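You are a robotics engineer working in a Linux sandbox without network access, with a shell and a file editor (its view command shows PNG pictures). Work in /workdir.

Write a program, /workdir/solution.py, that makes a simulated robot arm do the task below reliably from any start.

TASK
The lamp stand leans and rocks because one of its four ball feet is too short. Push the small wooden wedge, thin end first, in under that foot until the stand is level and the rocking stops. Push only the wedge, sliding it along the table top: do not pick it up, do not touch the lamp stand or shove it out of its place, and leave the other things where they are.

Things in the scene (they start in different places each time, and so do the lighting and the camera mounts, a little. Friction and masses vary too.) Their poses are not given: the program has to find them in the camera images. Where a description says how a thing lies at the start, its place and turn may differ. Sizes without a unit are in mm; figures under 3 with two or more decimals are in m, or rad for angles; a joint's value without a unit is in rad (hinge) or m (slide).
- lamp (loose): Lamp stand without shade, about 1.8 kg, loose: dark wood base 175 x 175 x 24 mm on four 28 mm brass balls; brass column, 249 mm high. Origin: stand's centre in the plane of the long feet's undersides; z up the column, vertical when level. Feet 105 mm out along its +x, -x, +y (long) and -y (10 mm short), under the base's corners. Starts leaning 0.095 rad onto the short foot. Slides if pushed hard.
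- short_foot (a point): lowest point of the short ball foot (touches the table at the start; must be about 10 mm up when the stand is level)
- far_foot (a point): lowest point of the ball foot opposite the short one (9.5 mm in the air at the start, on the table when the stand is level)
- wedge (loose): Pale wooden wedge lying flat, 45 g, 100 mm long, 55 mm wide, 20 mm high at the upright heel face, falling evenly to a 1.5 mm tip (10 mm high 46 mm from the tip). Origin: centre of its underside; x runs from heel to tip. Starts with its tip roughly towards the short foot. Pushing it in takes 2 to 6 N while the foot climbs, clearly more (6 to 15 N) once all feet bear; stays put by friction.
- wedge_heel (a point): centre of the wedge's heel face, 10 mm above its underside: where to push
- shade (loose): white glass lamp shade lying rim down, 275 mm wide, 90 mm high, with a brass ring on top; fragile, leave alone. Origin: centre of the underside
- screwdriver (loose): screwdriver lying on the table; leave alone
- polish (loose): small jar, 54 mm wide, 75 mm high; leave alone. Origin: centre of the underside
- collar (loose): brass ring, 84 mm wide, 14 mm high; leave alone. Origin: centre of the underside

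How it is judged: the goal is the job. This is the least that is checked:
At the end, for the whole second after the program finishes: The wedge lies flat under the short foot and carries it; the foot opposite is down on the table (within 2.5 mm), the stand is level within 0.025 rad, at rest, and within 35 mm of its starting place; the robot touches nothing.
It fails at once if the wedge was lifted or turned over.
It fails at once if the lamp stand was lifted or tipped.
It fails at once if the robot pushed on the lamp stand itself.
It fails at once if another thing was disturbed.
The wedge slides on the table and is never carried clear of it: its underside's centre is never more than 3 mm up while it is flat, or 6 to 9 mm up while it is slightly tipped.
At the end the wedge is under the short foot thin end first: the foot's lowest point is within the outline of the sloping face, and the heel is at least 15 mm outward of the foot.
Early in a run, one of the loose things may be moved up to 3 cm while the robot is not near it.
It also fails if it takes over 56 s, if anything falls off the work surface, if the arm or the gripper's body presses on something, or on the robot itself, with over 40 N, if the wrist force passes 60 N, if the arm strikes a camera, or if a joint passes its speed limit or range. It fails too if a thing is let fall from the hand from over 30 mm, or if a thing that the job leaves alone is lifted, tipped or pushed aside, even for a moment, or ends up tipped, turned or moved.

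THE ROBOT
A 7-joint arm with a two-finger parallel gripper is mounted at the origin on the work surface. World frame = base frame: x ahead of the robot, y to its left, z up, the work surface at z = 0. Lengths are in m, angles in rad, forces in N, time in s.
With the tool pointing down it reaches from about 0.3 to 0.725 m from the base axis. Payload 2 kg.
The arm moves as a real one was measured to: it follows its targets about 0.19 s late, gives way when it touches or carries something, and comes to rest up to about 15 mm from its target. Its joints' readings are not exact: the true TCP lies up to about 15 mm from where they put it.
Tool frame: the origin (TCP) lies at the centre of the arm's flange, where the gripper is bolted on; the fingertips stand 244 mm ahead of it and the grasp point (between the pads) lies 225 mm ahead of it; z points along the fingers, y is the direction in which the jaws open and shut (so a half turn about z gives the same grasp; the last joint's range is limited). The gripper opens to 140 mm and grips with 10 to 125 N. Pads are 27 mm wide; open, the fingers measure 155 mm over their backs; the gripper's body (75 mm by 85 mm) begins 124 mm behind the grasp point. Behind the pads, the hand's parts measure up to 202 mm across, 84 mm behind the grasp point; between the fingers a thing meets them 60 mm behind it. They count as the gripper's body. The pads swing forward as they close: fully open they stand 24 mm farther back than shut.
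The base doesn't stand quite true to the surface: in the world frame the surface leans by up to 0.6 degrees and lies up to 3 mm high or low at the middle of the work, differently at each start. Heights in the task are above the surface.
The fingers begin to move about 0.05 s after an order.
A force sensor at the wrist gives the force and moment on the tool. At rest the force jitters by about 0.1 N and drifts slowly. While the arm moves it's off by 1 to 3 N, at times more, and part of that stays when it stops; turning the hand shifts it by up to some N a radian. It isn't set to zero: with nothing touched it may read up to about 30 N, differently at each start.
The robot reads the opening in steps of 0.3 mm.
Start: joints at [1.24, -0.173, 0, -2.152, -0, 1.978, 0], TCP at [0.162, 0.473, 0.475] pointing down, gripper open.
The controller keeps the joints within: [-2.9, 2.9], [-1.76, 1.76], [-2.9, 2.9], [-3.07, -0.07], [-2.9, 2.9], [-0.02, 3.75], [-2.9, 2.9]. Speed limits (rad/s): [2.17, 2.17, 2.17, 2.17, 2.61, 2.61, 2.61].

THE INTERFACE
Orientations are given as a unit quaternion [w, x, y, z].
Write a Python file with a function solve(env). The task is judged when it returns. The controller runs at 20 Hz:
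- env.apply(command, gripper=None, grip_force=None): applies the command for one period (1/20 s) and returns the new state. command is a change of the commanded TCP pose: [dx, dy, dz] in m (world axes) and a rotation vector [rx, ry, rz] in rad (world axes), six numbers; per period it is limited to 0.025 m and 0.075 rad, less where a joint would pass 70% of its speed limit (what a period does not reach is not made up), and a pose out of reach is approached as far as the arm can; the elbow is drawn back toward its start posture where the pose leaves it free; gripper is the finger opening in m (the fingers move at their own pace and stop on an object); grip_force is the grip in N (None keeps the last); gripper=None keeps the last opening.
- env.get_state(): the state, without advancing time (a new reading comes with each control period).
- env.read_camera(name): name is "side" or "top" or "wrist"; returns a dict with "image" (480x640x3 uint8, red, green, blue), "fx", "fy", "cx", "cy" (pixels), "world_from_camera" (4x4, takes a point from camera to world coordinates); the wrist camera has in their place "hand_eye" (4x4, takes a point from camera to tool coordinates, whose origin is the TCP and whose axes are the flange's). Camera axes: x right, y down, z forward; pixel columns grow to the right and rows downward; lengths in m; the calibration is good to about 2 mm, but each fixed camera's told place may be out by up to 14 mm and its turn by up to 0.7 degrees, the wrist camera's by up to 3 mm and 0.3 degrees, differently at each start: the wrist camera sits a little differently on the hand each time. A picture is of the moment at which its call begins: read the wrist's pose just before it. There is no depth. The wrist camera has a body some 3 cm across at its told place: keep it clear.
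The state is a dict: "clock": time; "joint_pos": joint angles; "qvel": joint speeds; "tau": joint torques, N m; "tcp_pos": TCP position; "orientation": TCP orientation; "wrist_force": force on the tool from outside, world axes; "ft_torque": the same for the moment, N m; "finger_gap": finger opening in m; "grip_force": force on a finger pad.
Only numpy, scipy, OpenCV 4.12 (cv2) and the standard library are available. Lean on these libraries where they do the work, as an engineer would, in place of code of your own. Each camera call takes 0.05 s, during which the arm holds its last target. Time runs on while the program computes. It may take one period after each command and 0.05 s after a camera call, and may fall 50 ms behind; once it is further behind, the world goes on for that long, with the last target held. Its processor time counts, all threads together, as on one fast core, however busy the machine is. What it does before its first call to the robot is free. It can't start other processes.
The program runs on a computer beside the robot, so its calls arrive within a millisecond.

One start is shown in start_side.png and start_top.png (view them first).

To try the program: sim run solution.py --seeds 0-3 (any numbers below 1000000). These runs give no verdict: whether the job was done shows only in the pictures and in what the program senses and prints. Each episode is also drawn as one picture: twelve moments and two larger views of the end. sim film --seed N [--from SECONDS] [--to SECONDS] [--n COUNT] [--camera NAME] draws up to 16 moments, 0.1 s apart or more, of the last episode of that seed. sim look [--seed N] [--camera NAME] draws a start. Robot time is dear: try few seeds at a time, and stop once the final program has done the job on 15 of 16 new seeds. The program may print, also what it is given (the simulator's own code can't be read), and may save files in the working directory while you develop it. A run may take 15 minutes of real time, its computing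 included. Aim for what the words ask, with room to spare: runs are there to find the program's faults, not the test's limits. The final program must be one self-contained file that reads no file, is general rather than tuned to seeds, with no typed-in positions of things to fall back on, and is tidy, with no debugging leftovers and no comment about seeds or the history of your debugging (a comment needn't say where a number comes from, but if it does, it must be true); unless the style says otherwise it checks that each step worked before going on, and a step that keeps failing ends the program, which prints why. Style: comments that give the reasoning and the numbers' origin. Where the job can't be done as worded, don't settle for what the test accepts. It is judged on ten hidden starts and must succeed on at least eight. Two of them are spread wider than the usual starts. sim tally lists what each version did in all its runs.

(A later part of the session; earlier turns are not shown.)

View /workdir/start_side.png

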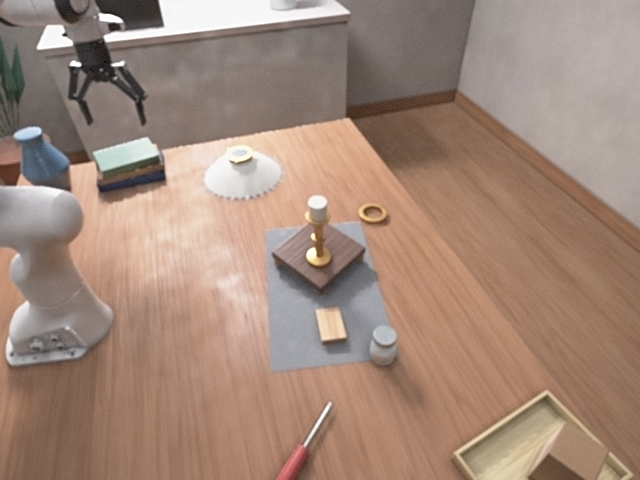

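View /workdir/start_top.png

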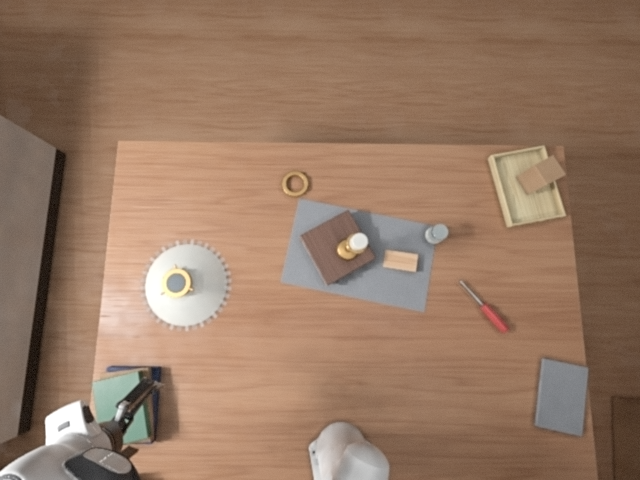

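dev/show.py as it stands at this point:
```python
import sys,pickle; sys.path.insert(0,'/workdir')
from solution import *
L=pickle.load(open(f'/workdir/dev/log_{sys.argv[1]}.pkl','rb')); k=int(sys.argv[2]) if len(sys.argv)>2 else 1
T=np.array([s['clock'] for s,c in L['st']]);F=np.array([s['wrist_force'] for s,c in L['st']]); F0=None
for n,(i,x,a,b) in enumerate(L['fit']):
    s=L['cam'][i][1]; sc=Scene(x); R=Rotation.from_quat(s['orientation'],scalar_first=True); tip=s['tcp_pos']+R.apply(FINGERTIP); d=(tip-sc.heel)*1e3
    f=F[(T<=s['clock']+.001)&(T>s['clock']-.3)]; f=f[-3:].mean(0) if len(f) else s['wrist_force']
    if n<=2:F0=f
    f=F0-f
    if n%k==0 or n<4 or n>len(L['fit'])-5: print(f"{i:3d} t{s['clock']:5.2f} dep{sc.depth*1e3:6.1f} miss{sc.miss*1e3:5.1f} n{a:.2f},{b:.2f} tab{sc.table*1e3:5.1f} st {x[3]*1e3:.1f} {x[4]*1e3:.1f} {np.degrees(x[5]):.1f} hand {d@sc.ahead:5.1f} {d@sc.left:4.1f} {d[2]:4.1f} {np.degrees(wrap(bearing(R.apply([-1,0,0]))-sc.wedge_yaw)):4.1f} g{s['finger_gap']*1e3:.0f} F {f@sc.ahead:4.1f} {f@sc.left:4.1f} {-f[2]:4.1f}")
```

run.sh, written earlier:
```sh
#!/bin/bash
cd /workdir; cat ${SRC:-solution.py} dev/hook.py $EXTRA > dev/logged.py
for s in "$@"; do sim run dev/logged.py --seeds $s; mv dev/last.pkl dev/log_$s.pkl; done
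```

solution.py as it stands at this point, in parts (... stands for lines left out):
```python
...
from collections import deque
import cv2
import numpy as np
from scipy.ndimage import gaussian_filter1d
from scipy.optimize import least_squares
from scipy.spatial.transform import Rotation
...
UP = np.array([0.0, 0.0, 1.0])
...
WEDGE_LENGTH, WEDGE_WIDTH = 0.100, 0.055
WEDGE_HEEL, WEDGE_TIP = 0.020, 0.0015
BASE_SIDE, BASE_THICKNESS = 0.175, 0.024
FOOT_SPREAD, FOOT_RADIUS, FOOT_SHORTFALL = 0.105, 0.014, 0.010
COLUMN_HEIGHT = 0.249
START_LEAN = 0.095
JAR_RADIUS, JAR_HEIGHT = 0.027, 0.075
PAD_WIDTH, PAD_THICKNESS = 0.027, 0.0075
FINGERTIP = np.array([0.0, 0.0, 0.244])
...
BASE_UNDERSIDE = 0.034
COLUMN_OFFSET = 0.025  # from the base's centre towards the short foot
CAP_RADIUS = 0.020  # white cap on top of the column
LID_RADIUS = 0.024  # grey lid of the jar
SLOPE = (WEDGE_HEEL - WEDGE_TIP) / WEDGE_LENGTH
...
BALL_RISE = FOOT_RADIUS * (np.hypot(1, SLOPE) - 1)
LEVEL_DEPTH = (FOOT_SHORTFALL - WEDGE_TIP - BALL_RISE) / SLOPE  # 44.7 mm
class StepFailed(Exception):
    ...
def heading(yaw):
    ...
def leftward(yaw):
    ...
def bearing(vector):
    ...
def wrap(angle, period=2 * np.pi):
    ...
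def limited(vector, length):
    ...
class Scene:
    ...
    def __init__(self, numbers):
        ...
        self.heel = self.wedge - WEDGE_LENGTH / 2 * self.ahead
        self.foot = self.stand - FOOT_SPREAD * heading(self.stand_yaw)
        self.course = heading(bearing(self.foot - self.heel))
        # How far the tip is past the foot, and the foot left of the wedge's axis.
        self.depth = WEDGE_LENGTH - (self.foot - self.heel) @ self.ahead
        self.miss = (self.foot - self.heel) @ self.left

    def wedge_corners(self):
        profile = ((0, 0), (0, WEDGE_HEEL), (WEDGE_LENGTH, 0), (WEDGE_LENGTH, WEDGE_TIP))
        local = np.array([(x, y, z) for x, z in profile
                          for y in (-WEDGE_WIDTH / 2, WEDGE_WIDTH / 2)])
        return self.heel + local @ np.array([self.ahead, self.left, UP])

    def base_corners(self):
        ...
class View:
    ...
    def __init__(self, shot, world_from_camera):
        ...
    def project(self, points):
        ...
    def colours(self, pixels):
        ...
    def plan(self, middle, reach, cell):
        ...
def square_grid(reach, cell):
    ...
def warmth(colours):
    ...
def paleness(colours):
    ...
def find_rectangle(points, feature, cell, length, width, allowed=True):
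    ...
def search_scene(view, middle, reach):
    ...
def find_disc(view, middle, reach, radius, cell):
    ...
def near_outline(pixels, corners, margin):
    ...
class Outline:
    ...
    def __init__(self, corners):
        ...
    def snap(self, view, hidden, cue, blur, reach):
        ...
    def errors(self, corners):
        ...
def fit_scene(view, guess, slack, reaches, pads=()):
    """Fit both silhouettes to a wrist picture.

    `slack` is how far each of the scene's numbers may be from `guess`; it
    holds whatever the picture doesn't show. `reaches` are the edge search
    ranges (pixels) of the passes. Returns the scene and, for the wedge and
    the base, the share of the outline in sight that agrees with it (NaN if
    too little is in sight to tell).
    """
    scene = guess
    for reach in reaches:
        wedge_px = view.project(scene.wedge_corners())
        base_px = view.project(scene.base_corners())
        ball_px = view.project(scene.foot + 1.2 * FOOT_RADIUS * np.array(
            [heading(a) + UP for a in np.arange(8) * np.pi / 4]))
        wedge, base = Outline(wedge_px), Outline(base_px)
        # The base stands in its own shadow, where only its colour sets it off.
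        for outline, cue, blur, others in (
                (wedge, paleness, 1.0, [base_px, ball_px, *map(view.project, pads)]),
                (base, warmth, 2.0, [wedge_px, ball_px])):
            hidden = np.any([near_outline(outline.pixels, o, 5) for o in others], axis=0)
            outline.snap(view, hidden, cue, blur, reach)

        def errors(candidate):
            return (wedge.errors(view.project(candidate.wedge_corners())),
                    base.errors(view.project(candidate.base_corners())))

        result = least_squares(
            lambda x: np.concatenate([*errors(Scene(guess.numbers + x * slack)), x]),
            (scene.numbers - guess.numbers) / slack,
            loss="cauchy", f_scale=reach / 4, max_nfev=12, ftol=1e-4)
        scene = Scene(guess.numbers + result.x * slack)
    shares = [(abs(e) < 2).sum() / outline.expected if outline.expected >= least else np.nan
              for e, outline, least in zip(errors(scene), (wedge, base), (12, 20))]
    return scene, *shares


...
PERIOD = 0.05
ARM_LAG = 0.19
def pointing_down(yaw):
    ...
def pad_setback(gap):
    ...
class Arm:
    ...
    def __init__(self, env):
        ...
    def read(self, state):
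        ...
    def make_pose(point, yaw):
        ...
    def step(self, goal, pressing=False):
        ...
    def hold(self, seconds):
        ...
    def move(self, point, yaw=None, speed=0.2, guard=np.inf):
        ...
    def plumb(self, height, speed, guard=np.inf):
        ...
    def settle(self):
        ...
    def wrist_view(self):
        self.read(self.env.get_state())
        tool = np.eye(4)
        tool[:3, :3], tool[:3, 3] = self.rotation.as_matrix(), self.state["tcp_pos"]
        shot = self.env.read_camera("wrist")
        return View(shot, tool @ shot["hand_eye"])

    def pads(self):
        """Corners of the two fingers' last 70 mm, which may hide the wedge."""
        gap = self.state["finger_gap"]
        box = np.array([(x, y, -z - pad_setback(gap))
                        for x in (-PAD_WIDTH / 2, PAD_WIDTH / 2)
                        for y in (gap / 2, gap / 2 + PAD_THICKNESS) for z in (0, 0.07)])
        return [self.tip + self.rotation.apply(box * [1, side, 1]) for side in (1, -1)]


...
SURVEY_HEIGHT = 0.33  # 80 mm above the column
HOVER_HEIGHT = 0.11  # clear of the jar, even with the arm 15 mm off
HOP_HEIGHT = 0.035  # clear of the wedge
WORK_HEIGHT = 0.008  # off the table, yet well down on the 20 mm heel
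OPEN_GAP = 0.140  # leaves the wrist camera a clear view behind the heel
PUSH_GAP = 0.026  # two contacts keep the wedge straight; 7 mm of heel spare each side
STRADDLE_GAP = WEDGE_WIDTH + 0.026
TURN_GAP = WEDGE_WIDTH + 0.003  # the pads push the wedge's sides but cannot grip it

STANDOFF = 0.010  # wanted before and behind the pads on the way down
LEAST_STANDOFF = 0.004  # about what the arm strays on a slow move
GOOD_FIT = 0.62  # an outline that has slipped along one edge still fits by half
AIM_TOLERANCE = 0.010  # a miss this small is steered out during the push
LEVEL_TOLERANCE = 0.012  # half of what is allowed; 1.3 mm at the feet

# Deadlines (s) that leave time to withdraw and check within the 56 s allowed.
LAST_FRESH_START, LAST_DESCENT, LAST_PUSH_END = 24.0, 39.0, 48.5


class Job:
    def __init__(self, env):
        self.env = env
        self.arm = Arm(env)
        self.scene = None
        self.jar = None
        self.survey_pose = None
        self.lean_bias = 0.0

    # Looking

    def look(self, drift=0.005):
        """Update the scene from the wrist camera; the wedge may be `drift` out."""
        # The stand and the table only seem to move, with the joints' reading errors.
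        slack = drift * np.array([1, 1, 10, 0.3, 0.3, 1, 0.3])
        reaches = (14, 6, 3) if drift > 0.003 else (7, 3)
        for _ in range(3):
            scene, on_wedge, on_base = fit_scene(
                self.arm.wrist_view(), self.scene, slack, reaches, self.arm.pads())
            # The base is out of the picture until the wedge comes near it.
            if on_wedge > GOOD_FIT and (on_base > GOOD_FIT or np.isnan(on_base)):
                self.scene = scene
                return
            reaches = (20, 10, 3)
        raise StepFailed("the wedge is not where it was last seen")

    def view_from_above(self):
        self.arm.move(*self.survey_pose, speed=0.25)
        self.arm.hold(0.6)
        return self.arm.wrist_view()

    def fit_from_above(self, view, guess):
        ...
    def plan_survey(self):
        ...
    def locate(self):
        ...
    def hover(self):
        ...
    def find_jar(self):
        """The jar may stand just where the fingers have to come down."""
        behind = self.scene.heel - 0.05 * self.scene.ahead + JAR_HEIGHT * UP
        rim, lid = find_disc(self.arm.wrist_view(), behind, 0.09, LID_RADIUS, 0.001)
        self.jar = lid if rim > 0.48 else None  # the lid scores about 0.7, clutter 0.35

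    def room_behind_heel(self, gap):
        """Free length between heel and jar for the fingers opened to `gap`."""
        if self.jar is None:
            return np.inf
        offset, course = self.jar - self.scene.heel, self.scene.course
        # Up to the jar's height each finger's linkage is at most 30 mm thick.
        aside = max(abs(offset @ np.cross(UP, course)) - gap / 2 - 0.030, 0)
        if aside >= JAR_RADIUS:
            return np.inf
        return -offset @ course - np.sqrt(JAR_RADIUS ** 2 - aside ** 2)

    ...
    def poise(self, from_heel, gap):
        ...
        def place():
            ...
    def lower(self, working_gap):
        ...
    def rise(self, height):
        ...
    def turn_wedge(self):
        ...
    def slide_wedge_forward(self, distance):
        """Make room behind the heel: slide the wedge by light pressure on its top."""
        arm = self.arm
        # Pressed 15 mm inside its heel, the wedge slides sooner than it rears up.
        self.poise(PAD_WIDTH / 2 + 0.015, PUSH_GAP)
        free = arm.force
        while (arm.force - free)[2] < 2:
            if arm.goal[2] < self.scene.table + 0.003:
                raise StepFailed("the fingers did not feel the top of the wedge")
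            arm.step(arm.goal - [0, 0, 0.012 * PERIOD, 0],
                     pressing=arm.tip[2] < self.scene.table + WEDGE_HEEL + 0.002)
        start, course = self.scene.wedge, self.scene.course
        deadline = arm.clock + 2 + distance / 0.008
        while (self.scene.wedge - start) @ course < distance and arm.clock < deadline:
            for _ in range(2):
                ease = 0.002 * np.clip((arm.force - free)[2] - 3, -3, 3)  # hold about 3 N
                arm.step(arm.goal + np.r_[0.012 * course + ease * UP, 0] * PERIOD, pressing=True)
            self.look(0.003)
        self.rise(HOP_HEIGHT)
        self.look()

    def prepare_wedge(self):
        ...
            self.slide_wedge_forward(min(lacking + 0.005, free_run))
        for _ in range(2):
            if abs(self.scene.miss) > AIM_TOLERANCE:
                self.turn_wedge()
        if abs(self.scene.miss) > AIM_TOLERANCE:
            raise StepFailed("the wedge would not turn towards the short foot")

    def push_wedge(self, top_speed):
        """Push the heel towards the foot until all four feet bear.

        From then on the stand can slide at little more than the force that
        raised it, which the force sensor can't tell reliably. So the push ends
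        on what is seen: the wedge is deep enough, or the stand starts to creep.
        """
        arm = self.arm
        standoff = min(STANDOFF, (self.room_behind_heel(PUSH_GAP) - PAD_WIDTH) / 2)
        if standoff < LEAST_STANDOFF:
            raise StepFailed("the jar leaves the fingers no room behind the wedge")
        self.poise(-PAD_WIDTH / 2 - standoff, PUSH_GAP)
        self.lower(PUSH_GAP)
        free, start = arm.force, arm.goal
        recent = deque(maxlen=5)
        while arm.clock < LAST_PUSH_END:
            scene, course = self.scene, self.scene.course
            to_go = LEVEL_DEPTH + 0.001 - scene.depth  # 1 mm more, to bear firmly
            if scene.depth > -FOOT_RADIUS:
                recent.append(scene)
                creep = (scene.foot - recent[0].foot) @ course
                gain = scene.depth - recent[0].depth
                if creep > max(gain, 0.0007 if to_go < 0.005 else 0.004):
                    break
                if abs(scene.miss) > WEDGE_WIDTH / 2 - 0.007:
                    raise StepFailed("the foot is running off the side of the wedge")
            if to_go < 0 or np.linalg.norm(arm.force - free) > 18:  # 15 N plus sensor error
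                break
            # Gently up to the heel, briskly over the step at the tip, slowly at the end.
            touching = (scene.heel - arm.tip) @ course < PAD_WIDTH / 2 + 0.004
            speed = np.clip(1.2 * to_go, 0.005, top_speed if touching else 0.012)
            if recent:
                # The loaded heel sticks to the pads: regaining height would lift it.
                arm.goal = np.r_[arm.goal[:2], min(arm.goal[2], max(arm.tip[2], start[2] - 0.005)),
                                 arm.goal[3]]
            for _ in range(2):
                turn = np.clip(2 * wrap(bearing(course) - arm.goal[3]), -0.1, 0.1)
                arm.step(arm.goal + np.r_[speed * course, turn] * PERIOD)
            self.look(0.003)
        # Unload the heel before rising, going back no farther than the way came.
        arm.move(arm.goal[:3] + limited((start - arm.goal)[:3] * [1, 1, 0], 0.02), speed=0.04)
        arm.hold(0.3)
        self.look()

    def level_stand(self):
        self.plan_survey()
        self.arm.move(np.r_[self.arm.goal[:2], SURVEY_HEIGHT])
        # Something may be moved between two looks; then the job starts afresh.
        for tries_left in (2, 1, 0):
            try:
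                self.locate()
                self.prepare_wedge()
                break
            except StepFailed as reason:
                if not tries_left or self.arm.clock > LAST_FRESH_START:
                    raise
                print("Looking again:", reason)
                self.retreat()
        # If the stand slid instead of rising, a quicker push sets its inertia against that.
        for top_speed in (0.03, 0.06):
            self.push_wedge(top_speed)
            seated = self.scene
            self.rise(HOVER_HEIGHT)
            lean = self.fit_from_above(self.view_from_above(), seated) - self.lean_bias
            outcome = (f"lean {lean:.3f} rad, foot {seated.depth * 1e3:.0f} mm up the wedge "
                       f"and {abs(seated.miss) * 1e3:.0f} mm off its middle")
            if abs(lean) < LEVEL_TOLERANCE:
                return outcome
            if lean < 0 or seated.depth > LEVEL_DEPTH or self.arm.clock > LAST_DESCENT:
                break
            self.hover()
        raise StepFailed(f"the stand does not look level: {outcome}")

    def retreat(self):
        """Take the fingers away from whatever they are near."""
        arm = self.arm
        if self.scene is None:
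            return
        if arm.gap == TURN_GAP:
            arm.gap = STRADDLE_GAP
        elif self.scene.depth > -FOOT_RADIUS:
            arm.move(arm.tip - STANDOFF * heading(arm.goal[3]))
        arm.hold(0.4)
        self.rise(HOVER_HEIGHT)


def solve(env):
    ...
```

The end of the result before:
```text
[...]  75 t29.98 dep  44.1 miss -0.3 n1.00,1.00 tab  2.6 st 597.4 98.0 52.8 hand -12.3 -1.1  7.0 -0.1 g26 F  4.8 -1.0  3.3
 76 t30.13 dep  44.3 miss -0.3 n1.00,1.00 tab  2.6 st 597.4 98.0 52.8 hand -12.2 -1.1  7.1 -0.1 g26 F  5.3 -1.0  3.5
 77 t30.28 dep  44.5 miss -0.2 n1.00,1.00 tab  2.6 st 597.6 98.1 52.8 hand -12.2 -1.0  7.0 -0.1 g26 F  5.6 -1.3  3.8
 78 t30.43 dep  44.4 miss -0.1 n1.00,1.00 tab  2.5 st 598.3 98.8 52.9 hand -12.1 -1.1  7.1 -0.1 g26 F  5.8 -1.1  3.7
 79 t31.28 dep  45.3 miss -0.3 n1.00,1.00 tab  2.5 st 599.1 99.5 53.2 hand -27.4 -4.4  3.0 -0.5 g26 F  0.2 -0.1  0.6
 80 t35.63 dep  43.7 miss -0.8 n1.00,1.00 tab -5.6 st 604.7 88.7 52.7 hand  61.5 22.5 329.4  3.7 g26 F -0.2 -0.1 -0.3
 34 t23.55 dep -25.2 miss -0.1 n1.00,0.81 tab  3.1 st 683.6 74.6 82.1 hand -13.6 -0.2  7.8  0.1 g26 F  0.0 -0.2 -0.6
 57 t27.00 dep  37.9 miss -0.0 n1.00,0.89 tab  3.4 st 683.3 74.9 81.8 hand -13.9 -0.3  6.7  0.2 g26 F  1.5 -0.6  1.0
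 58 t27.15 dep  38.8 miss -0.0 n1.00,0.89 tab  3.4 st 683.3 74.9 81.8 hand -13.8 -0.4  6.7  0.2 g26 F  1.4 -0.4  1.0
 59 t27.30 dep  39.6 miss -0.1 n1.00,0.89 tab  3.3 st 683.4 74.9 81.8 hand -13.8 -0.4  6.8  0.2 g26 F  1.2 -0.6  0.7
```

```bash
cd /workdir; python3 - <<'E'
s=open('solution.py').read()
def rep(a,b):
    global s
    assert s.count(a)==1,a
    s=s.replace(a,b)
def between(a,b,new):
    global s
    i=s.index(a); j=s.index(b,i); s=s[:i]+new+s[j:]
between("    def look(self","    def view_from_above",'''    def look(self, drift=0.005, pushing=False):
        """Update the scene from the wrist camera; the wedge may be `drift` out."""
        # The stand and the table hardly move, but seem to with the joints' reading errors.
        slack = drift * np.array([1, 1, 10, 0.3, 0.3, 1, 0.3])
        reaches = (14, 6, 3) if drift > 0.003 else (9, 3)
        for _ in range(3):
            view, guess = self.arm.wrist_view(), self.scene
            if pushing:
                # The wedge springs forward as the ball clears its tip, too far
                # for the edge search; but it must still be ahead of the pads.
                guess = guess.advanced(max(-self.gap_to_heel(), 0))
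            scene, on_wedge, on_base = fit_scene(view, guess, slack, reaches, self.arm.pads())
            # An outline that has slipped along its own edges still fits in part:
            # up to 0.8 of the wedge's, 0.5 of the base's corner.
            if on_wedge > 0.85 and (on_base > 0.6 or np.isnan(on_base)):
                self.scene = scene
                return
            reaches = (20, 10, 3)
        raise StepFailed("the wedge or the stand is not where it was last seen")

    def gap_to_heel(self):
        return (self.scene.heel - self.arm.tip) @ self.scene.ahead - PAD_WIDTH / 2

''')
between("GOOD_FIT =","AIM_TOL","")
rep("    def wedge_corners(self):",'''    def advanced(self, distance):
        """The same scene with the wedge `distance` further along its axis."""
        return Scene(np.r_[(self.wedge + distance * self.ahead)[:2], self.numbers[2:]])

    def wedge_corners(self):''')
rep('''rears up.
        self.poise(PAD_WIDTH / 2 + 0.015, PUSH_GAP)''','''rears up;
        # fingers all but shut keep the pressure on its middle line.
        self.poise(PAD_WIDTH / 2 + 0.015, 0.003)''')
between("    def push_wedge","    def level_stand",'''    def push_wedge(self, top_speed):
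        """Push the heel towards the foot until all four feet bear.

        From then on the stand can slide at little more than the force that
        raised it, which the force sensor can't tell reliably. So the push ends
        on what is seen: the wedge is deep enough, or the stand starts to creep.
        """
        arm = self.arm
        standoff = min(STANDOFF, (self.room_behind_heel(PUSH_GAP) - PAD_WIDTH) / 2)
        if standoff < LEAST_STANDOFF:
            raise StepFailed("the jar leaves the fingers no room behind the wedge")
        self.poise(-PAD_WIDTH / 2 - standoff, PUSH_GAP)
        self.lower(PUSH_GAP)
        free, start, since_contact = arm.force, arm.goal, []
        while arm.clock < LAST_PUSH_END:
            scene, goal = self.scene, arm.goal.copy()
            if scene.depth > -FOOT_RADIUS:
                since_contact.append(scene)
                if stand_is_sliding(since_contact):
                    break
                if abs(scene.miss) > WEDGE_WIDTH / 2 - 0.007:
                    raise StepFailed("the foot is running off the side of the wedge")
                # The loaded heel sticks to the pads: regaining height would lift it.
                goal[2] = np.clip(arm.tip[2], start[2] - 0.005, goal[2])
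            to_go = LEVEL_DEPTH + 0.001 - scene.depth  # 1 mm more, to bear firmly
            if to_go < 0 or np.linalg.norm(arm.force - free) > 18:  # 15 N plus sensor error
                break
            # Gently up to the heel, briskly over the step at the tip, slowly at the end.
            speed = np.clip(1.2 * to_go, 0.005, top_speed if self.gap_to_heel() < 0.004 else 0.012)
            turn = np.clip(2 * wrap(bearing(scene.course) - goal[3]), -0.1, 0.1)
            for _ in range(2):
                goal += np.r_[speed * scene.course, turn] * PERIOD
                arm.step(goal)
            self.look(0.003, pushing=True)
        # Unload the heel before rising, going no farther back than where the push began.
        arm.move(arm.goal[:3] + limited(start[:3] - arm.goal[:3], 0.02), speed=0.025)
        arm.hold(0.2)
        self.look()

''')
rep("class Job:",'''def stand_is_sliding(scenes):
    """Tell from the scenes since the wedge met the foot if the stand moves with it."""
    now, lately = scenes[-1], scenes[-5:][0]
    creep = (now.foot - lately.foot) @ now.course
    # Near level, creep just above the noise means that all feet bear. Earlier
    # on the stand is allowed more, as it shifts a little in rolling upright.
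    allowed = 0.0007 if now.depth > LEVEL_DEPTH - 0.004 else 0.004
    return (creep > max(allowed, now.depth - lately.depth)
            or np.linalg.norm((now.foot - scenes[0].foot)[:2]) > 0.008)


class Job:''')
rep("for top_speed in (0.03, 0.06)","for top_speed in (0.03, 0.05)")
rep("            if abs(lean) < LEVEL_TOLERANCE:\n","            # Two separate measures must agree: the lean and the wedge's depth.\n            if abs(lean) < LEVEL_TOLERANCE and abs(seated.depth - LEVEL_DEPTH) < 0.006:\n")
open('solution.py','w').write(s)
E
dev/run.sh 43 41 26 53; python3 dev/show.py 43 2>/dev/null| head -20; python3 dev/summ.py 43 41 26 53
```

View /workdir/m.png

```text
seed 43: ran (43.16 s, 0.36 s of it while the program computed)
  peaks (forces smoothed over 0.04 s; joint_speed as a share of its limit): {'wrist_N': 5.39, 'joint_speed': 0.3}
  printed:
    disc 0.02 0.8 [ -3.6 -17.2   0. ]
    disc 0.024 0.73 [ -4. -19.   0.]
    room 0.026 41.3
    room 0.081 57.0
    room 0.026 57.8
    disc 0.02 0.87 [-3.2  0.8  0. ]
    The stand is level: lean 0.001 rad, foot 45 mm up the wedge and 1 mm off its middle
seed 43 drawn, picture: /workdir/pics/film_12_43.png
1 run
seed 41: ran (36.32 s, 0.42 s of it while the program computed)
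  peaks (forces smoothed over 0.04 s; joint_speed as a share of its limit): {'wrist_N': 5.72, 'joint_speed': 0.3}
  printed:
    disc 0.02 0.81 [  9.6 -12.    0. ]
    disc 0.024 0.33 [-60.  57.   0.]
    disc 0.02 0.87 [-2.   2.4  0. ]
    The stand is level: lean -0.002 rad, foot 44 mm up the wedge and 1 mm off its middle
seed 41 drawn, picture: /workdir/pics/film_13_41.png
1 run
seed 26: ran (37.6 s, 0.25 s of it while the program computed)
  peaks (forces smoothed over 0.04 s; joint_speed as a share of its limit): {'wrist_N': 4.26, 'joint_speed': 0.31}
  printed:
    disc 0.02 0.78 [ -1.6 -17.2   0. ]
    disc 0.024 0.47 [89.  9.  0.]
    disc 0.02 0.88 [-0.8  1.2  0. ]
    The stand is level: lean -0.001 rad, foot 44 mm up the wedge and 1 mm off its middle
seed 26 drawn, picture: /workdir/pics/film_14_26.png
1 run
seed 53: ran (35.28 s, 0.28 s of it while the program computed)
  peaks (forces smoothed over 0.04 s; joint_speed as a share of its limit): {'wrist_N': 5.0, 'joint_speed': 0.35}
  printed:
    disc 0.02 0.84 [ 11.6 -14.4   0. ]
    disc 0.024 0.33 [-36.  67.   0.]
    disc 0.02 0.85 [1.2 0.8 0. ]
    The stand is level: lean -0.001 rad, foot 44 mm up the wedge and 1 mm off its middle
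seed 53 drawn, picture: /workdir/pics/film_15_53.png
1 run
  1 t 4.51 dep -46.2 miss-12.0 n1.00,0.96 tab -2.8 st 599.8 -38.1 89.3 hand 177.6 -4.5 332.0 -13.8 g140 F  0.0  0.0 -0.0
  2 t 6.61 dep -42.2 miss-12.2 n1.00,1.00 tab  4.9 st 595.7 -33.5 89.7 hand  13.4  0.7 105.7 -0.6 g140 F  0.0  0.0 -0.0
  4 t 8.46 dep -42.4 miss-12.6 n0.88,1.00 tab  5.1 st 595.3 -31.5 89.7 hand  28.9  4.6 33.1  0.1 g3 F  0.0  0.0 -0.0
  5 t10.91 dep -42.2 miss-12.3 n0.88,1.00 tab  5.9 st 595.0 -31.1 89.7 hand  27.5  0.2 17.7  0.0 g3 F -0.0  0.1  3.5
  6 t11.06 dep -42.2 miss-12.2 n0.88,1.00 tab  6.1 st 595.0 -31.1 89.7 hand  27.5  0.1 17.5  0.1 g3 F  0.1  0.1  3.5
  7 t11.21 dep -42.2 miss-12.1 n0.87,1.00 tab  6.1 st 595.0 -31.1 89.7 hand  27.5  0.1 17.4  0.1 g3 F  0.4 -0.2  3.5
  8 t11.36 dep -42.0 miss-12.8 n0.89,1.00 tab  6.1 st 595.0 -31.0 89.7 hand  27.5  0.1 17.5 -0.5 g3 F  0.9 -0.6  4.0
  9 t11.51 dep -41.3 miss-13.4 n0.87,1.00 tab  5.8 st 595.0 -31.0 89.7 hand  27.6 -0.2 17.7 -1.4 g3 F  1.1 -0.5  4.6
 10 t11.66 dep -40.4 miss-13.8 n0.88,1.00 tab  5.6 st 595.0 -30.9 89.6 hand  27.7 -0.3 17.8 -2.1 g3 F  1.3 -0.5  5.2
 11 t11.81 dep -39.0 miss-13.7 n0.88,1.00 tab  5.4 st 595.0 -30.9 89.6 hand  27.7 -0.4 17.9 -2.6 g3 F  2.1 -0.6  5.2
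 12 t11.96 dep -36.5 miss-13.0 n0.89,1.00 tab  5.4 st 595.0 -30.9 89.7 hand  27.7 -0.3 17.9 -2.5 g3 F  1.6 -0.3  4.5
 13 t12.11 dep -33.5 miss-12.1 n0.88,1.00 tab  5.4 st 594.9 -31.0 89.7 hand  27.7 -0.2 18.0 -1.8 g3 F  1.4  0.4  4.1
 14 t12.26 dep -31.3 miss-11.7 n0.88,1.00 tab  5.4 st 594.8 -30.9 89.7 hand  27.7 -0.0 17.9 -1.3 g3 F  1.4  0.8  4.4
 15 t13.66 dep -28.8 miss-11.5 n0.91,1.00 tab  5.8 st 594.8 -31.2 89.7 hand  27.8  1.4 36.4 -0.4 g3 F  0.5  0.3  0.7
 16 t14.81 dep -28.4 miss-11.9 n1.00,1.00 tab  5.5 st 595.3 -31.4 89.7 hand  17.1  0.4 32.3 -0.1 g81 F  0.1  0.7  0.1
 17 t18.56 dep -28.9 miss-11.9 n1.00,1.00 tab  5.1 st 595.0 -30.6 89.8 hand  16.2  0.4  4.1 -0.1 g81 F  0.7  0.7  0.6
 18 t19.01 dep -28.7 miss-11.8 n1.00,0.98 tab  5.5 st 594.9 -30.6 89.8 hand  15.5 -0.8  4.4  0.0 g61 F  0.5  0.4  0.6
 19 t19.16 dep -28.7 miss-11.8 n1.00,1.00 tab  5.3 st 594.9 -30.6 89.7 hand  15.6 -0.8  4.5 -0.0 g58 F  0.6  0.4  0.5
 20 t19.31 dep -28.8 miss-11.8 n1.00,0.98 tab  5.3 st 595.0 -30.6 89.7 hand  15.6 -0.8  4.5  0.0 g58 F  0.7  0.4  0.4
 21 t19.46 dep -28.9 miss-11.9 n1.00,1.00 tab  5.0 st 595.1 -30.5 89.7 hand  15.7 -0.8  4.8 -0.7 g58 F  0.6  0.2  0.5
43: start gap42 miss-12 | moved 10,4 | fit min 0.87 0.98 above 0.96 1.00 | slide -0.4 end 2.7 depth 44.5 | zmin 3.7 wedge-z range 1.5 cam-clear 50 q7 1.43
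41: start gap36 miss-21 | moved 15,6 | fit min 0.97 0.95 above 0.95 1.00 | slide 0.7 end 4.4 depth 44.2 | zmin 3.3 wedge-z range 2.4 cam-clear 48 q7 1.11
26: start gap51 miss16 | moved 11,5 | fit min 0.98 1.00 above 0.95 1.00 | slide 0.9 end 2.6 depth 44.1 | zmin 4.7 wedge-z range 2.2 cam-clear 47 q7 1.39
53: start gap32 miss24 | moved 15,3 | fit min 0.95 0.95 above 1.00 1.00 | slide -0.4 end 2.9 depth 44.4 | zmin 4.5 wedge-z range 1.1 cam-clear 49 q7 1.27
```

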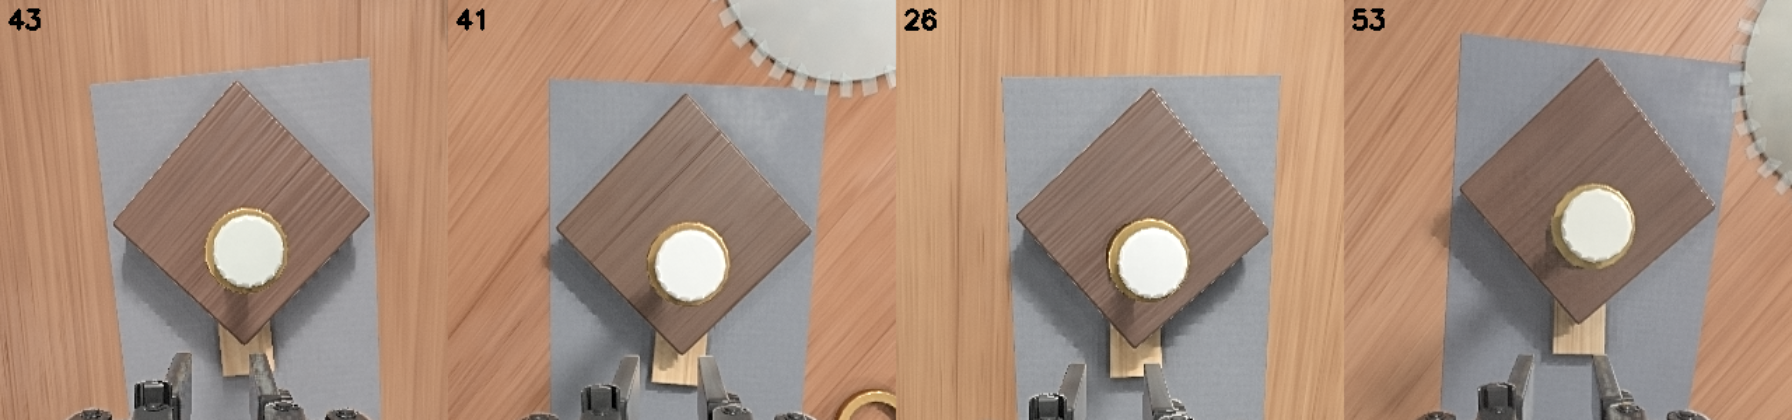

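```bash
cd /workdir; python3 - <<'E'
s=open('solution.py').read()
def rep(a,b):
    global s
    assert s.count(a)==1,a
    s=s.replace(a,b)
def between(a,b,new):
    global s
    i=s.index(a); j=s.index(b,i); s=s[:i]+new+s[j:]
between("    def pads(self)","        return [self.tip",'''    def fingers(self):
        """Points enclosing each finger from tip to knuckle; they may hide the wedge."""
        gap = self.state["finger_gap"]
        profile = ((0, 0), (PAD_THICKNESS, 0), (KNUCKLE_THICKNESS, 0.07), (0, 0.10))
        box = np.array([(x, gap / 2 + y, -z - pad_setback(gap))
                        for x in (-PAD_WIDTH / 2, PAD_WIDTH / 2) for y, z in profile])
''')
rep("self.arm.pads()","self.arm.fingers()"); rep("pads=()","fingers=()"); rep("view.project, pads","view.project, fingers")
rep("\nSLOPE =","KNUCKLE_THICKNESS = 0.030  # of a finger, just above its pad\n\nSLOPE =")
rep("        # Up to the jar's height each finger's linkage is at most 30 mm thick.\n","")
rep("gap / 2 - 0.030","gap / 2 - KNUCKLE_THICKNESS")
rep('''            # An outline that has slipped along its own edges still fits in part:
            # up to 0.8 of the wedge's, 0.5 of the base's corner.
            if on_wedge > 0.85''','''            # Most must fit, as an outline that has slipped along its own edges
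            # still fits in part. The base may be out of the picture.
            if on_wedge > 0.8''')
rep("behind, 0.09,","behind, 0.10,")
between("    def level_stand","    def retreat",'''    def check_level(self):
        """Go up and measure the lean; return whether the stand is level, and the figures."""
        seated = self.scene
        self.rise(HOVER_HEIGHT)
        lean = self.fit_from_above(self.view_from_above(), seated) - self.lean_bias
        # Two separate measures must agree: the column's lean and the wedge's depth.
        level = abs(lean) < LEVEL_TOLERANCE and abs(seated.depth - LEVEL_DEPTH) < 0.006
        return level, (f"lean {lean:.3f} rad, foot {seated.depth * 1e3:.0f} mm up the wedge "
                       f"and {abs(seated.miss) * 1e3:.0f} mm off its middle")

    def level_stand(self):
        self.plan_survey()
        self.arm.move(np.r_[self.arm.goal[:2], SURVEY_HEIGHT])
        # If a step fails before the wedge is under the foot, say because
        # something was moved between two looks, the job starts afresh.
        for tries_left in (2, 1, 0):
            try:
                self.locate()
                self.prepare_wedge()
                self.push_wedge(top_speed=0.03)
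                break
            except StepFailed as reason:
                if not tries_left or self.scene.depth > 0 or self.arm.clock > LAST_FRESH_START:
                    raise
                print("Starting afresh:", reason)
                self.retreat()
        level, figures = self.check_level()
        if not level and self.scene.depth < LEVEL_DEPTH and self.arm.clock < LAST_DESCENT:
            print("Pushing again:", figures)
            self.hover()
            # Quicker, so that the stand's inertia helps if it slid instead of rising.
            self.push_wedge(top_speed=0.05)
            level, figures = self.check_level()
        if not level:
            raise StepFailed(f"the stand does not look level: {figures}")
        return figures

''')
rep("    def check_level","    # The whole job\n\n    def check_level")
open('solution.py','w').write(s)
E
cat > dev/inject.py <<'E'
_h=Job.hover; _n=[0,0]
def _hov(s):
    if not _n[0]:
        _n[0]=1; x=s.scene.numbers.copy(); x[3:5]+=.03*heading(x[5]+np.pi/4)[:2]; s.scene=Scene(x)
    _h(s)
Job.hover=_hov
_sl=stand_is_sliding
def stand_is_sliding(sc):
    if not _n[1] and sc[-1].depth>.015: _n[1]=1; return True
    return _sl(sc)
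E
EXTRA=dev/inject.py dev/run.sh 17; python3 dev/summ.py 17; sed -n '/^# -* motion/,$p' solution.py; awk 'length>100' solution.py
```

```text
seed 17: ran (46.48 s, 0.78 s of it while the program computed)
  peaks (forces smoothed over 0.04 s; joint_speed as a share of its limit): {'wrist_N': 4.26, 'joint_speed': 0.33}
  printed:
    disc 0.02 0.78 [ -1.2 -21.2   0. ]
    Starting afresh: the wedge or the stand is not where it was last seen
    disc 0.02 0.8 [ -0.8 -20.8   0. ]
    disc 0.024 0.3 [-13.  73.   0.]
    disc 0.02 0.86 [-2.8 -9.2  0. ]
    Pushing again: lean 0.033 rad, foot 22 mm up the wedge and 0 mm off its middle
    disc 0.02 0.87 [-4.  -2.8  0. ]
    The stand is level: lean -0.001 rad, foot 44 mm up the wedge and 0 mm off its middle
seed 17 drawn, picture: /workdir/pics/film_16_17.png
1 run
17: start gap73 miss20 | moved 10,22 | fit min 0.71 0.50 above 0.93 1.00 | slide -0.0 end 2.2 depth 44.4 | zmin 0.5 wedge-z range 1.5 cam-clear 50 q7 1.68
# ------------------------------------------------------------------- motion

PERIOD = 0.05
ARM_LAG = 0.19


def pointing_down(yaw):
    """Hand upright, jaws across `yaw`, wrist camera on the side facing `yaw`."""
    return Rotation.from_euler("ZY", [yaw, np.pi])


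def pad_setback(gap):
    """How far the pads stand back from shut: an arc giving 24 mm at 140 mm open."""
    return 0.114 - np.sqrt(0.114 ** 2 - (gap / 2) ** 2)


class Arm:
    """Steers the point between the (shut) fingertips, with the hand upright.

    The arm stops several mm short of its targets, so the error that remains
    after allowing for its lag is integrated into a trim on the command.
    Poses are arrays of x, y, z and yaw.
    """

    def __init__(self, env):
        self.env = env
        self.forces = deque(maxlen=5)
        self.read(env.get_state())
        self.gap = self.state["finger_gap"]
        self.goal = self.pose.copy()
        self.trim = np.zeros(4)
        self.goals = deque([(self.clock, self.goal)], maxlen=10)
        self.sent = (self.state["tcp_pos"], self.rotation)

    def read(self, state):
        self.state, self.clock = state, state["clock"]
        self.rotation = Rotation.from_quat(state["orientation"], scalar_first=True)
        self.tip = state["tcp_pos"] + self.rotation.apply(FINGERTIP)
        self.pose = self.make_pose(self.tip, bearing(self.rotation.apply([-1, 0, 0])))
        self.forces.append(state["wrist_force"])
        self.force = np.median(self.forces, axis=0)

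    @staticmethod
    def make_pose(point, yaw):
        """The last joint is at mid-range with the camera facing the robot's base;
        counting yaw from there keeps every turn clear of that joint's stops."""
        inward = bearing(point) + np.pi
        return np.r_[point, inward + wrap(yaw - inward)]

    def step(self, goal, pressing=False):
        """One period towards `goal`; when `pressing` down, the height is not trimmed."""
        times, goals = zip(*self.goals)
        due = np.array([np.interp(self.clock - ARM_LAG, times, g) for g in np.transpose(goals)])
        # The dead band (0.4 mm, 0.004 rad) stops hunting against joint friction;
        # the gains keep the loop slower than the lag, so that it stays stable.
        scale = np.array([1, 1, 1, 10])
        error = np.clip(due - self.pose, -0.005 * scale, 0.005 * scale)
        error -= np.clip(error, -0.0004 * scale, 0.0004 * scale)
        if pressing:
            error[2] = 0
        if np.linalg.norm((goal - due)[:3]) < 0.015:  # fast moves would wind it up
            self.trim = np.clip(self.trim + 0.24 * error, -0.025 * scale, 0.025 * scale)
        self.goal = goal.copy()
        self.goals.append((self.clock, self.goal))
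        command = goal + self.trim + 0.4 * error
        rotation = pointing_down(command[3])
        tcp = command[:3] - rotation.apply(FINGERTIP)
        change = np.r_[tcp - self.sent[0], (rotation * self.sent[1].inv()).as_rotvec()]
        self.sent = (tcp, rotation)
        self.read(self.env.apply(change, gripper=self.gap, grip_force=10))

    def hold(self, seconds):
        for _ in range(round(seconds / PERIOD)):
            self.step(self.goal)

    def move(self, point, yaw=None, speed=0.2, guard=np.inf):
        """Straight move at mean `speed`; False if stopped by over `guard` newtons."""
        start, free = self.goal, self.force
        way = self.make_pose(point, start[3] if yaw is None else yaw) - start
        seconds = max(np.linalg.norm(way[:3]) / speed, abs(way[3]) / 0.9, 0.4)
        for u in np.linspace(0, 1, round(seconds / PERIOD) + 1)[1:]:
            self.step(start + u * u * (3 - 2 * u) * way)
            if np.linalg.norm(self.force - free) > guard:
                return False
        return True

    def plumb(self, height, speed, guard=np.inf):
        """Go straight up or down; False if stopped by over `guard` newtons.

        A joint that reverses sticks for a moment and the hand strays sideways;
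        slowing down then gives the trim time to free it.
        """
        free, pace = self.force, 0.0
        while abs(rest := height - self.goal[2]) > 1e-6:
            stray = np.linalg.norm(self.goal[:2] - self.tip[:2])
            pace = min(pace + 0.002, speed * (1.3 - stray / 0.003), 4 * abs(rest))
            pace = np.clip(pace, 0.008, speed)
            self.step(self.goal + [0, 0, np.clip(rest, -pace * PERIOD, pace * PERIOD), 0])
            if np.linalg.norm(self.force - free) > guard:
                return False
        return True

    def settle(self):
        self.hold(0.25)
        for _ in range(20):
            if np.linalg.norm(self.goal[:3] - self.tip) < 0.002:
                return
            self.hold(PERIOD)
        if np.linalg.norm(self.goal[:3] - self.tip) > 0.008:
            raise StepFailed("the arm does not reach its target")

    def wrist_view(self):
        self.read(self.env.get_state())
        tool = np.eye(4)
        tool[:3, :3], tool[:3, 3] = self.rotation.as_matrix(), self.state["tcp_pos"]
        shot = self.env.read_camera("wrist")
        return View(shot, tool @ shot["hand_eye"])

    def fingers(self):
        """Points enclosing each finger from tip to knuckle; they may hide the wedge."""
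        gap = self.state["finger_gap"]
        profile = ((0, 0), (PAD_THICKNESS, 0), (KNUCKLE_THICKNESS, 0.07), (0, 0.10))
        box = np.array([(x, gap / 2 + y, -z - pad_setback(gap))
                        for x in (-PAD_WIDTH / 2, PAD_WIDTH / 2) for y, z in profile])
        return [self.tip + self.rotation.apply(box * [1, side, 1]) for side in (1, -1)]


# ------------------------------------------------------------------ the job

# Fingertip heights above the table.
SURVEY_HEIGHT = 0.33  # 80 mm above the column
HOVER_HEIGHT = 0.11  # clear of the jar, even with the arm 15 mm off
HOP_HEIGHT = 0.035  # clear of the wedge
WORK_HEIGHT = 0.008  # off the table, yet well down on the 20 mm heel

OPEN_GAP = 0.140  # leaves the wrist camera a clear view behind the heel
PUSH_GAP = 0.026  # two contacts keep the wedge straight; 7 mm of heel spare each side
STRADDLE_GAP = WEDGE_WIDTH + 0.026
TURN_GAP = WEDGE_WIDTH + 0.003  # the pads push the wedge's sides but cannot grip it

STANDOFF = 0.010  # wanted before and behind the pads on the way down
LEAST_STANDOFF = 0.004  # about what the arm strays on a slow move
AIM_TOLERANCE = 0.010  # a miss this small is steered out during the push
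LEVEL_TOLERANCE = 0.012  # half of what is allowed; 1.3 mm at the feet

# Deadlines (s) that leave time to withdraw and check within the 56 s allowed.
LAST_FRESH_START, LAST_DESCENT, LAST_PUSH_END = 24.0, 39.0, 48.5


def stand_is_sliding(scenes):
    """Tell from the scenes since the wedge met the foot if the stand moves with it."""
    now, lately = scenes[-1], scenes[-5:][0]
    creep = (now.foot - lately.foot) @ now.course
    # Near level, creep just above the noise means that all feet bear. Earlier
    # on the stand is allowed more, as it shifts a little in rolling upright.
    allowed = 0.0007 if now.depth > LEVEL_DEPTH - 0.004 else 0.004
    return (creep > max(allowed, now.depth - lately.depth)
            or np.linalg.norm((now.foot - scenes[0].foot)[:2]) > 0.008)


class Job:
    def __init__(self, env):
        self.env = env
        self.arm = Arm(env)
        self.scene = None
        self.jar = None
        self.survey_pose = None
        self.lean_bias = 0.0

    # Looking

    def look(self, drift=0.005, pushing=False):
        """Update the scene from the wrist camera; the wedge may be `drift` out."""
        # The stand and the table hardly move, but seem to with the joints' reading errors.
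        slack = drift * np.array([1, 1, 10, 0.3, 0.3, 1, 0.3])
        reaches = (14, 6, 3) if drift > 0.003 else (9, 3)
        for _ in range(3):
            view, guess = self.arm.wrist_view(), self.scene
            if pushing:
                # The wedge springs forward as the ball clears its tip, too far
                # for the edge search; but it must still be ahead of the pads.
                guess = guess.advanced(max(-self.gap_to_heel(), 0))
            scene, on_wedge, on_base = fit_scene(view, guess, slack, reaches, self.arm.fingers())
            # Most must fit, as an outline that has slipped along its own edges
            # still fits in part. The base may be out of the picture.
            if on_wedge > 0.8 and (on_base > 0.6 or np.isnan(on_base)):
                self.scene = scene
                return
            reaches = (20, 10, 3)
        raise StepFailed("the wedge or the stand is not where it was last seen")

    def gap_to_heel(self):
        return (self.scene.heel - self.arm.tip) @ self.scene.ahead - PAD_WIDTH / 2

    def view_from_above(self):
        self.arm.move(*self.survey_pose, speed=0.25)
        self.arm.hold(0.6)
        return self.arm.wrist_view()

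    def fit_from_above(self, view, guess):
        """Update the scene and return the column's lean towards the short foot."""
        slack = np.array([0.01, 0.01, 0.1, 0.01, 0.01, 0.1, 0.005])
        scene, _, on_base = fit_scene(view, guess, slack, (14, 8, 5, 3))
        if not on_base > 0.45:  # the column may hide a side
            raise StepFailed("the outline of the stand does not fit the picture")
        self.scene, axis = scene, heading(scene.stand_yaw)
        rise = COLUMN_HEIGHT - BASE_UNDERSIDE - BASE_THICKNESS
        upright = scene.base_corners()[1::2].mean(0) - COLUMN_OFFSET * axis + rise * UP
        rim, cap = find_disc(view, upright, 0.03, CAP_RADIUS, 0.0004)
        if rim < 0.35:
            raise StepFailed("the column's cap is not to be seen")
        return (upright - cap) @ axis / rise

    def plan_survey(self):
        """Choose the viewpoint over the stand from the top camera's picture."""
        shot = self.env.read_camera("top")
        # The search covers all of the table that is in reach ahead of the robot.
        rough = search_scene(View(shot, shot["world_from_camera"]), np.array([0.55, 0, 0]), 0.45)
        # The wrist camera, 67 mm ahead of the fingers, goes over the column,
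        # or as near as the arm comfortably reaches this high up.
        point = limited(rough.stand - (COLUMN_OFFSET + 0.067) * heading(rough.stand_yaw), 0.65)
        self.scene, self.survey_pose = rough, (point + SURVEY_HEIGHT * UP, rough.stand_yaw)

    def locate(self):
        """Find everything afresh with the wrist camera, then close in on the wedge."""
        self.arm.gap = OPEN_GAP
        view = self.view_from_above()
        lean = self.fit_from_above(view, search_scene(view, self.scene.stand, 0.2))
        self.lean_bias = lean - START_LEAN  # the known lean calibrates this viewpoint
        self.hover()
        self.find_jar()

    def hover(self):
        """Look from where the base's corner and the ground behind the heel both show."""
        scene = self.scene
        self.arm.move(scene.heel + 0.02 * scene.ahead + HOVER_HEIGHT * UP, scene.wedge_yaw)
        self.arm.hold(0.5)
        self.look(0.015)

    def find_jar(self):
        """The jar may stand just where the fingers have to come down."""
        behind = self.scene.heel - 0.05 * self.scene.ahead + JAR_HEIGHT * UP
        rim, lid = find_disc(self.arm.wrist_view(), behind, 0.10, LID_RADIUS, 0.001)
        self.jar = lid if rim > 0.48 else None  # the lid scores about 0.7, clutter 0.35

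    def room_behind_heel(self, gap):
        """Free length between heel and jar for the fingers opened to `gap`."""
        if self.jar is None:
            return np.inf
        offset, course = self.jar - self.scene.heel, self.scene.course
        aside = max(abs(offset @ np.cross(UP, course)) - gap / 2 - KNUCKLE_THICKNESS, 0)
        if aside >= JAR_RADIUS:
            return np.inf
        return -offset @ course - np.sqrt(JAR_RADIUS ** 2 - aside ** 2)

    # Placing the fingers

    def poise(self, from_heel, gap):
        """Hold the fingers just above the wedge's height, `from_heel` along its axis."""
        arm = self.arm
        if arm.clock > LAST_DESCENT:
            raise StepFailed("there is no time left for another go at the wedge")
        arm.gap = gap

        def place():
            return self.scene.heel + from_heel * self.scene.ahead + HOP_HEIGHT * UP

        arm.move(np.r_[place()[:2], arm.goal[2]], self.scene.wedge_yaw, speed=0.045)
        for _ in range(40):
            if abs(arm.state["finger_gap"] - gap) < 0.003:
                break
            arm.hold(PERIOD)
        else:
            raise StepFailed("the fingers do not reach their opening")
        if not arm.move(place(), speed=0.08, guard=8):
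            raise StepFailed("the fingers met something on the way down")
        arm.hold(0.3)
        self.look()
        arm.move(place(), self.scene.wedge_yaw)
        arm.settle()

    def lower(self, working_gap):
        arm = self.arm
        height = self.scene.table + WORK_HEIGHT - pad_setback(working_gap)
        if not arm.plumb(height, speed=0.03, guard=5):
            raise StepFailed("the fingers met something next to the wedge")
        arm.settle()
        self.look()

    def rise(self, height):
        arm, table = self.arm, self.scene.table
        if arm.goal[2] < table + HOP_HEIGHT:
            arm.plumb(table + HOP_HEIGHT, speed=0.04)
        if arm.goal[2] < table + height - 0.001:
            arm.move(np.r_[arm.goal[:2], table + height], speed=0.1)
        arm.hold(0.2)

    # Moving the wedge

    def turn_wedge(self):
        """Point the wedge at the foot, with a pad loosely on each side of its heel."""
        arm = self.arm
        if self.room_behind_heel(STRADDLE_GAP) < LEAST_STANDOFF:
            raise StepFailed("the jar leaves the fingers no room beside the wedge")
        self.poise(PAD_WIDTH / 2 + 0.003, STRADDLE_GAP)
        self.lower(TURN_GAP)
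        for gap in np.linspace(STRADDLE_GAP, TURN_GAP, 8):
            arm.gap = gap
            arm.hold(PERIOD)
        self.look()
        deadline = arm.clock + 5
        while abs(self.scene.miss) > 0.003 and arm.clock < deadline:
            angle = self.scene.miss / np.linalg.norm(self.scene.foot - arm.tip)
            for _ in range(2):
                arm.step(arm.goal + [0, 0, 0, np.clip(2 * angle, -0.35, 0.35) * PERIOD])
            self.look(0.003)
        arm.gap = STRADDLE_GAP
        arm.hold(0.4)
        self.rise(HOP_HEIGHT)
        self.look()

    def slide_wedge_forward(self, distance):
        """Make room behind the heel: slide the wedge by light pressure on its top."""
        arm = self.arm
        # Pressed 15 mm inside its heel, the wedge slides sooner than it rears up;
        # fingers all but shut keep the pressure on its middle line.
        self.poise(PAD_WIDTH / 2 + 0.015, 0.003)
        free = arm.force
        while (arm.force - free)[2] < 2:
            if arm.goal[2] < self.scene.table + 0.003:
                raise StepFailed("the fingers did not feel the top of the wedge")
            arm.step(arm.goal - [0, 0, 0.012 * PERIOD, 0],
                     pressing=arm.tip[2] < self.scene.table + WEDGE_HEEL + 0.002)
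        start, course = self.scene.wedge, self.scene.course
        deadline = arm.clock + 2 + distance / 0.008
        while (self.scene.wedge - start) @ course < distance and arm.clock < deadline:
            for _ in range(2):
                ease = 0.002 * np.clip((arm.force - free)[2] - 3, -3, 3)  # hold about 3 N
                arm.step(arm.goal + np.r_[0.012 * course + ease * UP, 0] * PERIOD, pressing=True)
            self.look(0.003)
        self.rise(HOP_HEIGHT)
        self.look()

    def prepare_wedge(self):
        """Get the wedge aimed at the foot, with room for the fingers behind it."""
        lacking = PAD_WIDTH + 2 * STANDOFF - self.room_behind_heel(PUSH_GAP)
        free_run = -self.scene.depth - FOOT_RADIUS
        if lacking > 0 and free_run > 0:
            self.slide_wedge_forward(min(lacking + 0.005, free_run))
        for _ in range(2):
            if abs(self.scene.miss) > AIM_TOLERANCE:
                self.turn_wedge()
        if abs(self.scene.miss) > AIM_TOLERANCE:
            raise StepFailed("the wedge would not turn towards the short foot")

    def push_wedge(self, top_speed):
        """Push the heel towards the foot until all four feet bear.

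        From then on the stand can slide at little more than the force that
        raised it, which the force sensor can't tell reliably. So the push ends
        on what is seen: the wedge is deep enough, or the stand starts to creep.
        """
        arm = self.arm
        standoff = min(STANDOFF, (self.room_behind_heel(PUSH_GAP) - PAD_WIDTH) / 2)
        if standoff < LEAST_STANDOFF:
            raise StepFailed("the jar leaves the fingers no room behind the wedge")
        self.poise(-PAD_WIDTH / 2 - standoff, PUSH_GAP)
        self.lower(PUSH_GAP)
        free, start, since_contact = arm.force, arm.goal, []
        while arm.clock < LAST_PUSH_END:
            scene, goal = self.scene, arm.goal.copy()
            if scene.depth > -FOOT_RADIUS:
                since_contact.append(scene)
                if stand_is_sliding(since_contact):
                    break
                if abs(scene.miss) > WEDGE_WIDTH / 2 - 0.007:
                    raise StepFailed("the foot is running off the side of the wedge")
                # The loaded heel sticks to the pads: regaining height would lift it.
                goal[2] = np.clip(arm.tip[2], start[2] - 0.005, goal[2])
            to_go = LEVEL_DEPTH + 0.001 - scene.depth  # 1 mm more, to bear firmly
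            if to_go < 0 or np.linalg.norm(arm.force - free) > 18:  # 15 N plus sensor error
                break
            # Gently up to the heel, briskly over the step at the tip, slowly at the end.
            speed = np.clip(1.2 * to_go, 0.005, top_speed if self.gap_to_heel() < 0.004 else 0.012)
            turn = np.clip(2 * wrap(bearing(scene.course) - goal[3]), -0.1, 0.1)
            for _ in range(2):
                goal += np.r_[speed * scene.course, turn] * PERIOD
                arm.step(goal)
            self.look(0.003, pushing=True)
        # Unload the heel before rising, going no farther back than where the push began.
        arm.move(arm.goal[:3] + limited(start[:3] - arm.goal[:3], 0.02), speed=0.025)
        arm.hold(0.2)
        self.look()

    # The whole job

    def check_level(self):
        """Go up and measure the lean; return whether the stand is level, and the figures."""
        seated = self.scene
        self.rise(HOVER_HEIGHT)
        lean = self.fit_from_above(self.view_from_above(), seated) - self.lean_bias
        # Two separate measures must agree: the column's lean and the wedge's depth.
        level = abs(lean) < LEVEL_TOLERANCE and abs(seated.depth - LEVEL_DEPTH) < 0.006
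        return level, (f"lean {lean:.3f} rad, foot {seated.depth * 1e3:.0f} mm up the wedge "
                       f"and {abs(seated.miss) * 1e3:.0f} mm off its middle")

    def level_stand(self):
        self.plan_survey()
        self.arm.move(np.r_[self.arm.goal[:2], SURVEY_HEIGHT])
        # If a step fails before the wedge is under the foot, say because
        # something was moved between two looks, the job starts afresh.
        for tries_left in (2, 1, 0):
            try:
                self.locate()
                self.prepare_wedge()
                self.push_wedge(top_speed=0.03)
                break
            except StepFailed as reason:
                if not tries_left or self.scene.depth > 0 or self.arm.clock > LAST_FRESH_START:
                    raise
                print("Starting afresh:", reason)
                self.retreat()
        level, figures = self.check_level()
        if not level and self.scene.depth < LEVEL_DEPTH and self.arm.clock < LAST_DESCENT:
            print("Pushing again:", figures)
            self.hover()
            # Quicker, so that the stand's inertia helps if it slid instead of rising.
            self.push_wedge(top_speed=0.05)
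            level, figures = self.check_level()
        if not level:
            raise StepFailed(f"the stand does not look level: {figures}")
        return figures

    def retreat(self):
        """Take the fingers away from whatever they are near."""
        arm = self.arm
        if self.scene is None:
            return
        if arm.gap == TURN_GAP:
            arm.gap = STRADDLE_GAP
        elif self.scene.depth > -FOOT_RADIUS:
            arm.move(arm.tip - STANDOFF * heading(arm.goal[3]))
        arm.hold(0.4)
        self.rise(HOVER_HEIGHT)


def solve(env):
    job = Job(env)
    try:
        print("The stand is level:", job.level_stand())
    except StepFailed as reason:
        print("Stopped:", reason)
        job.retreat()
```

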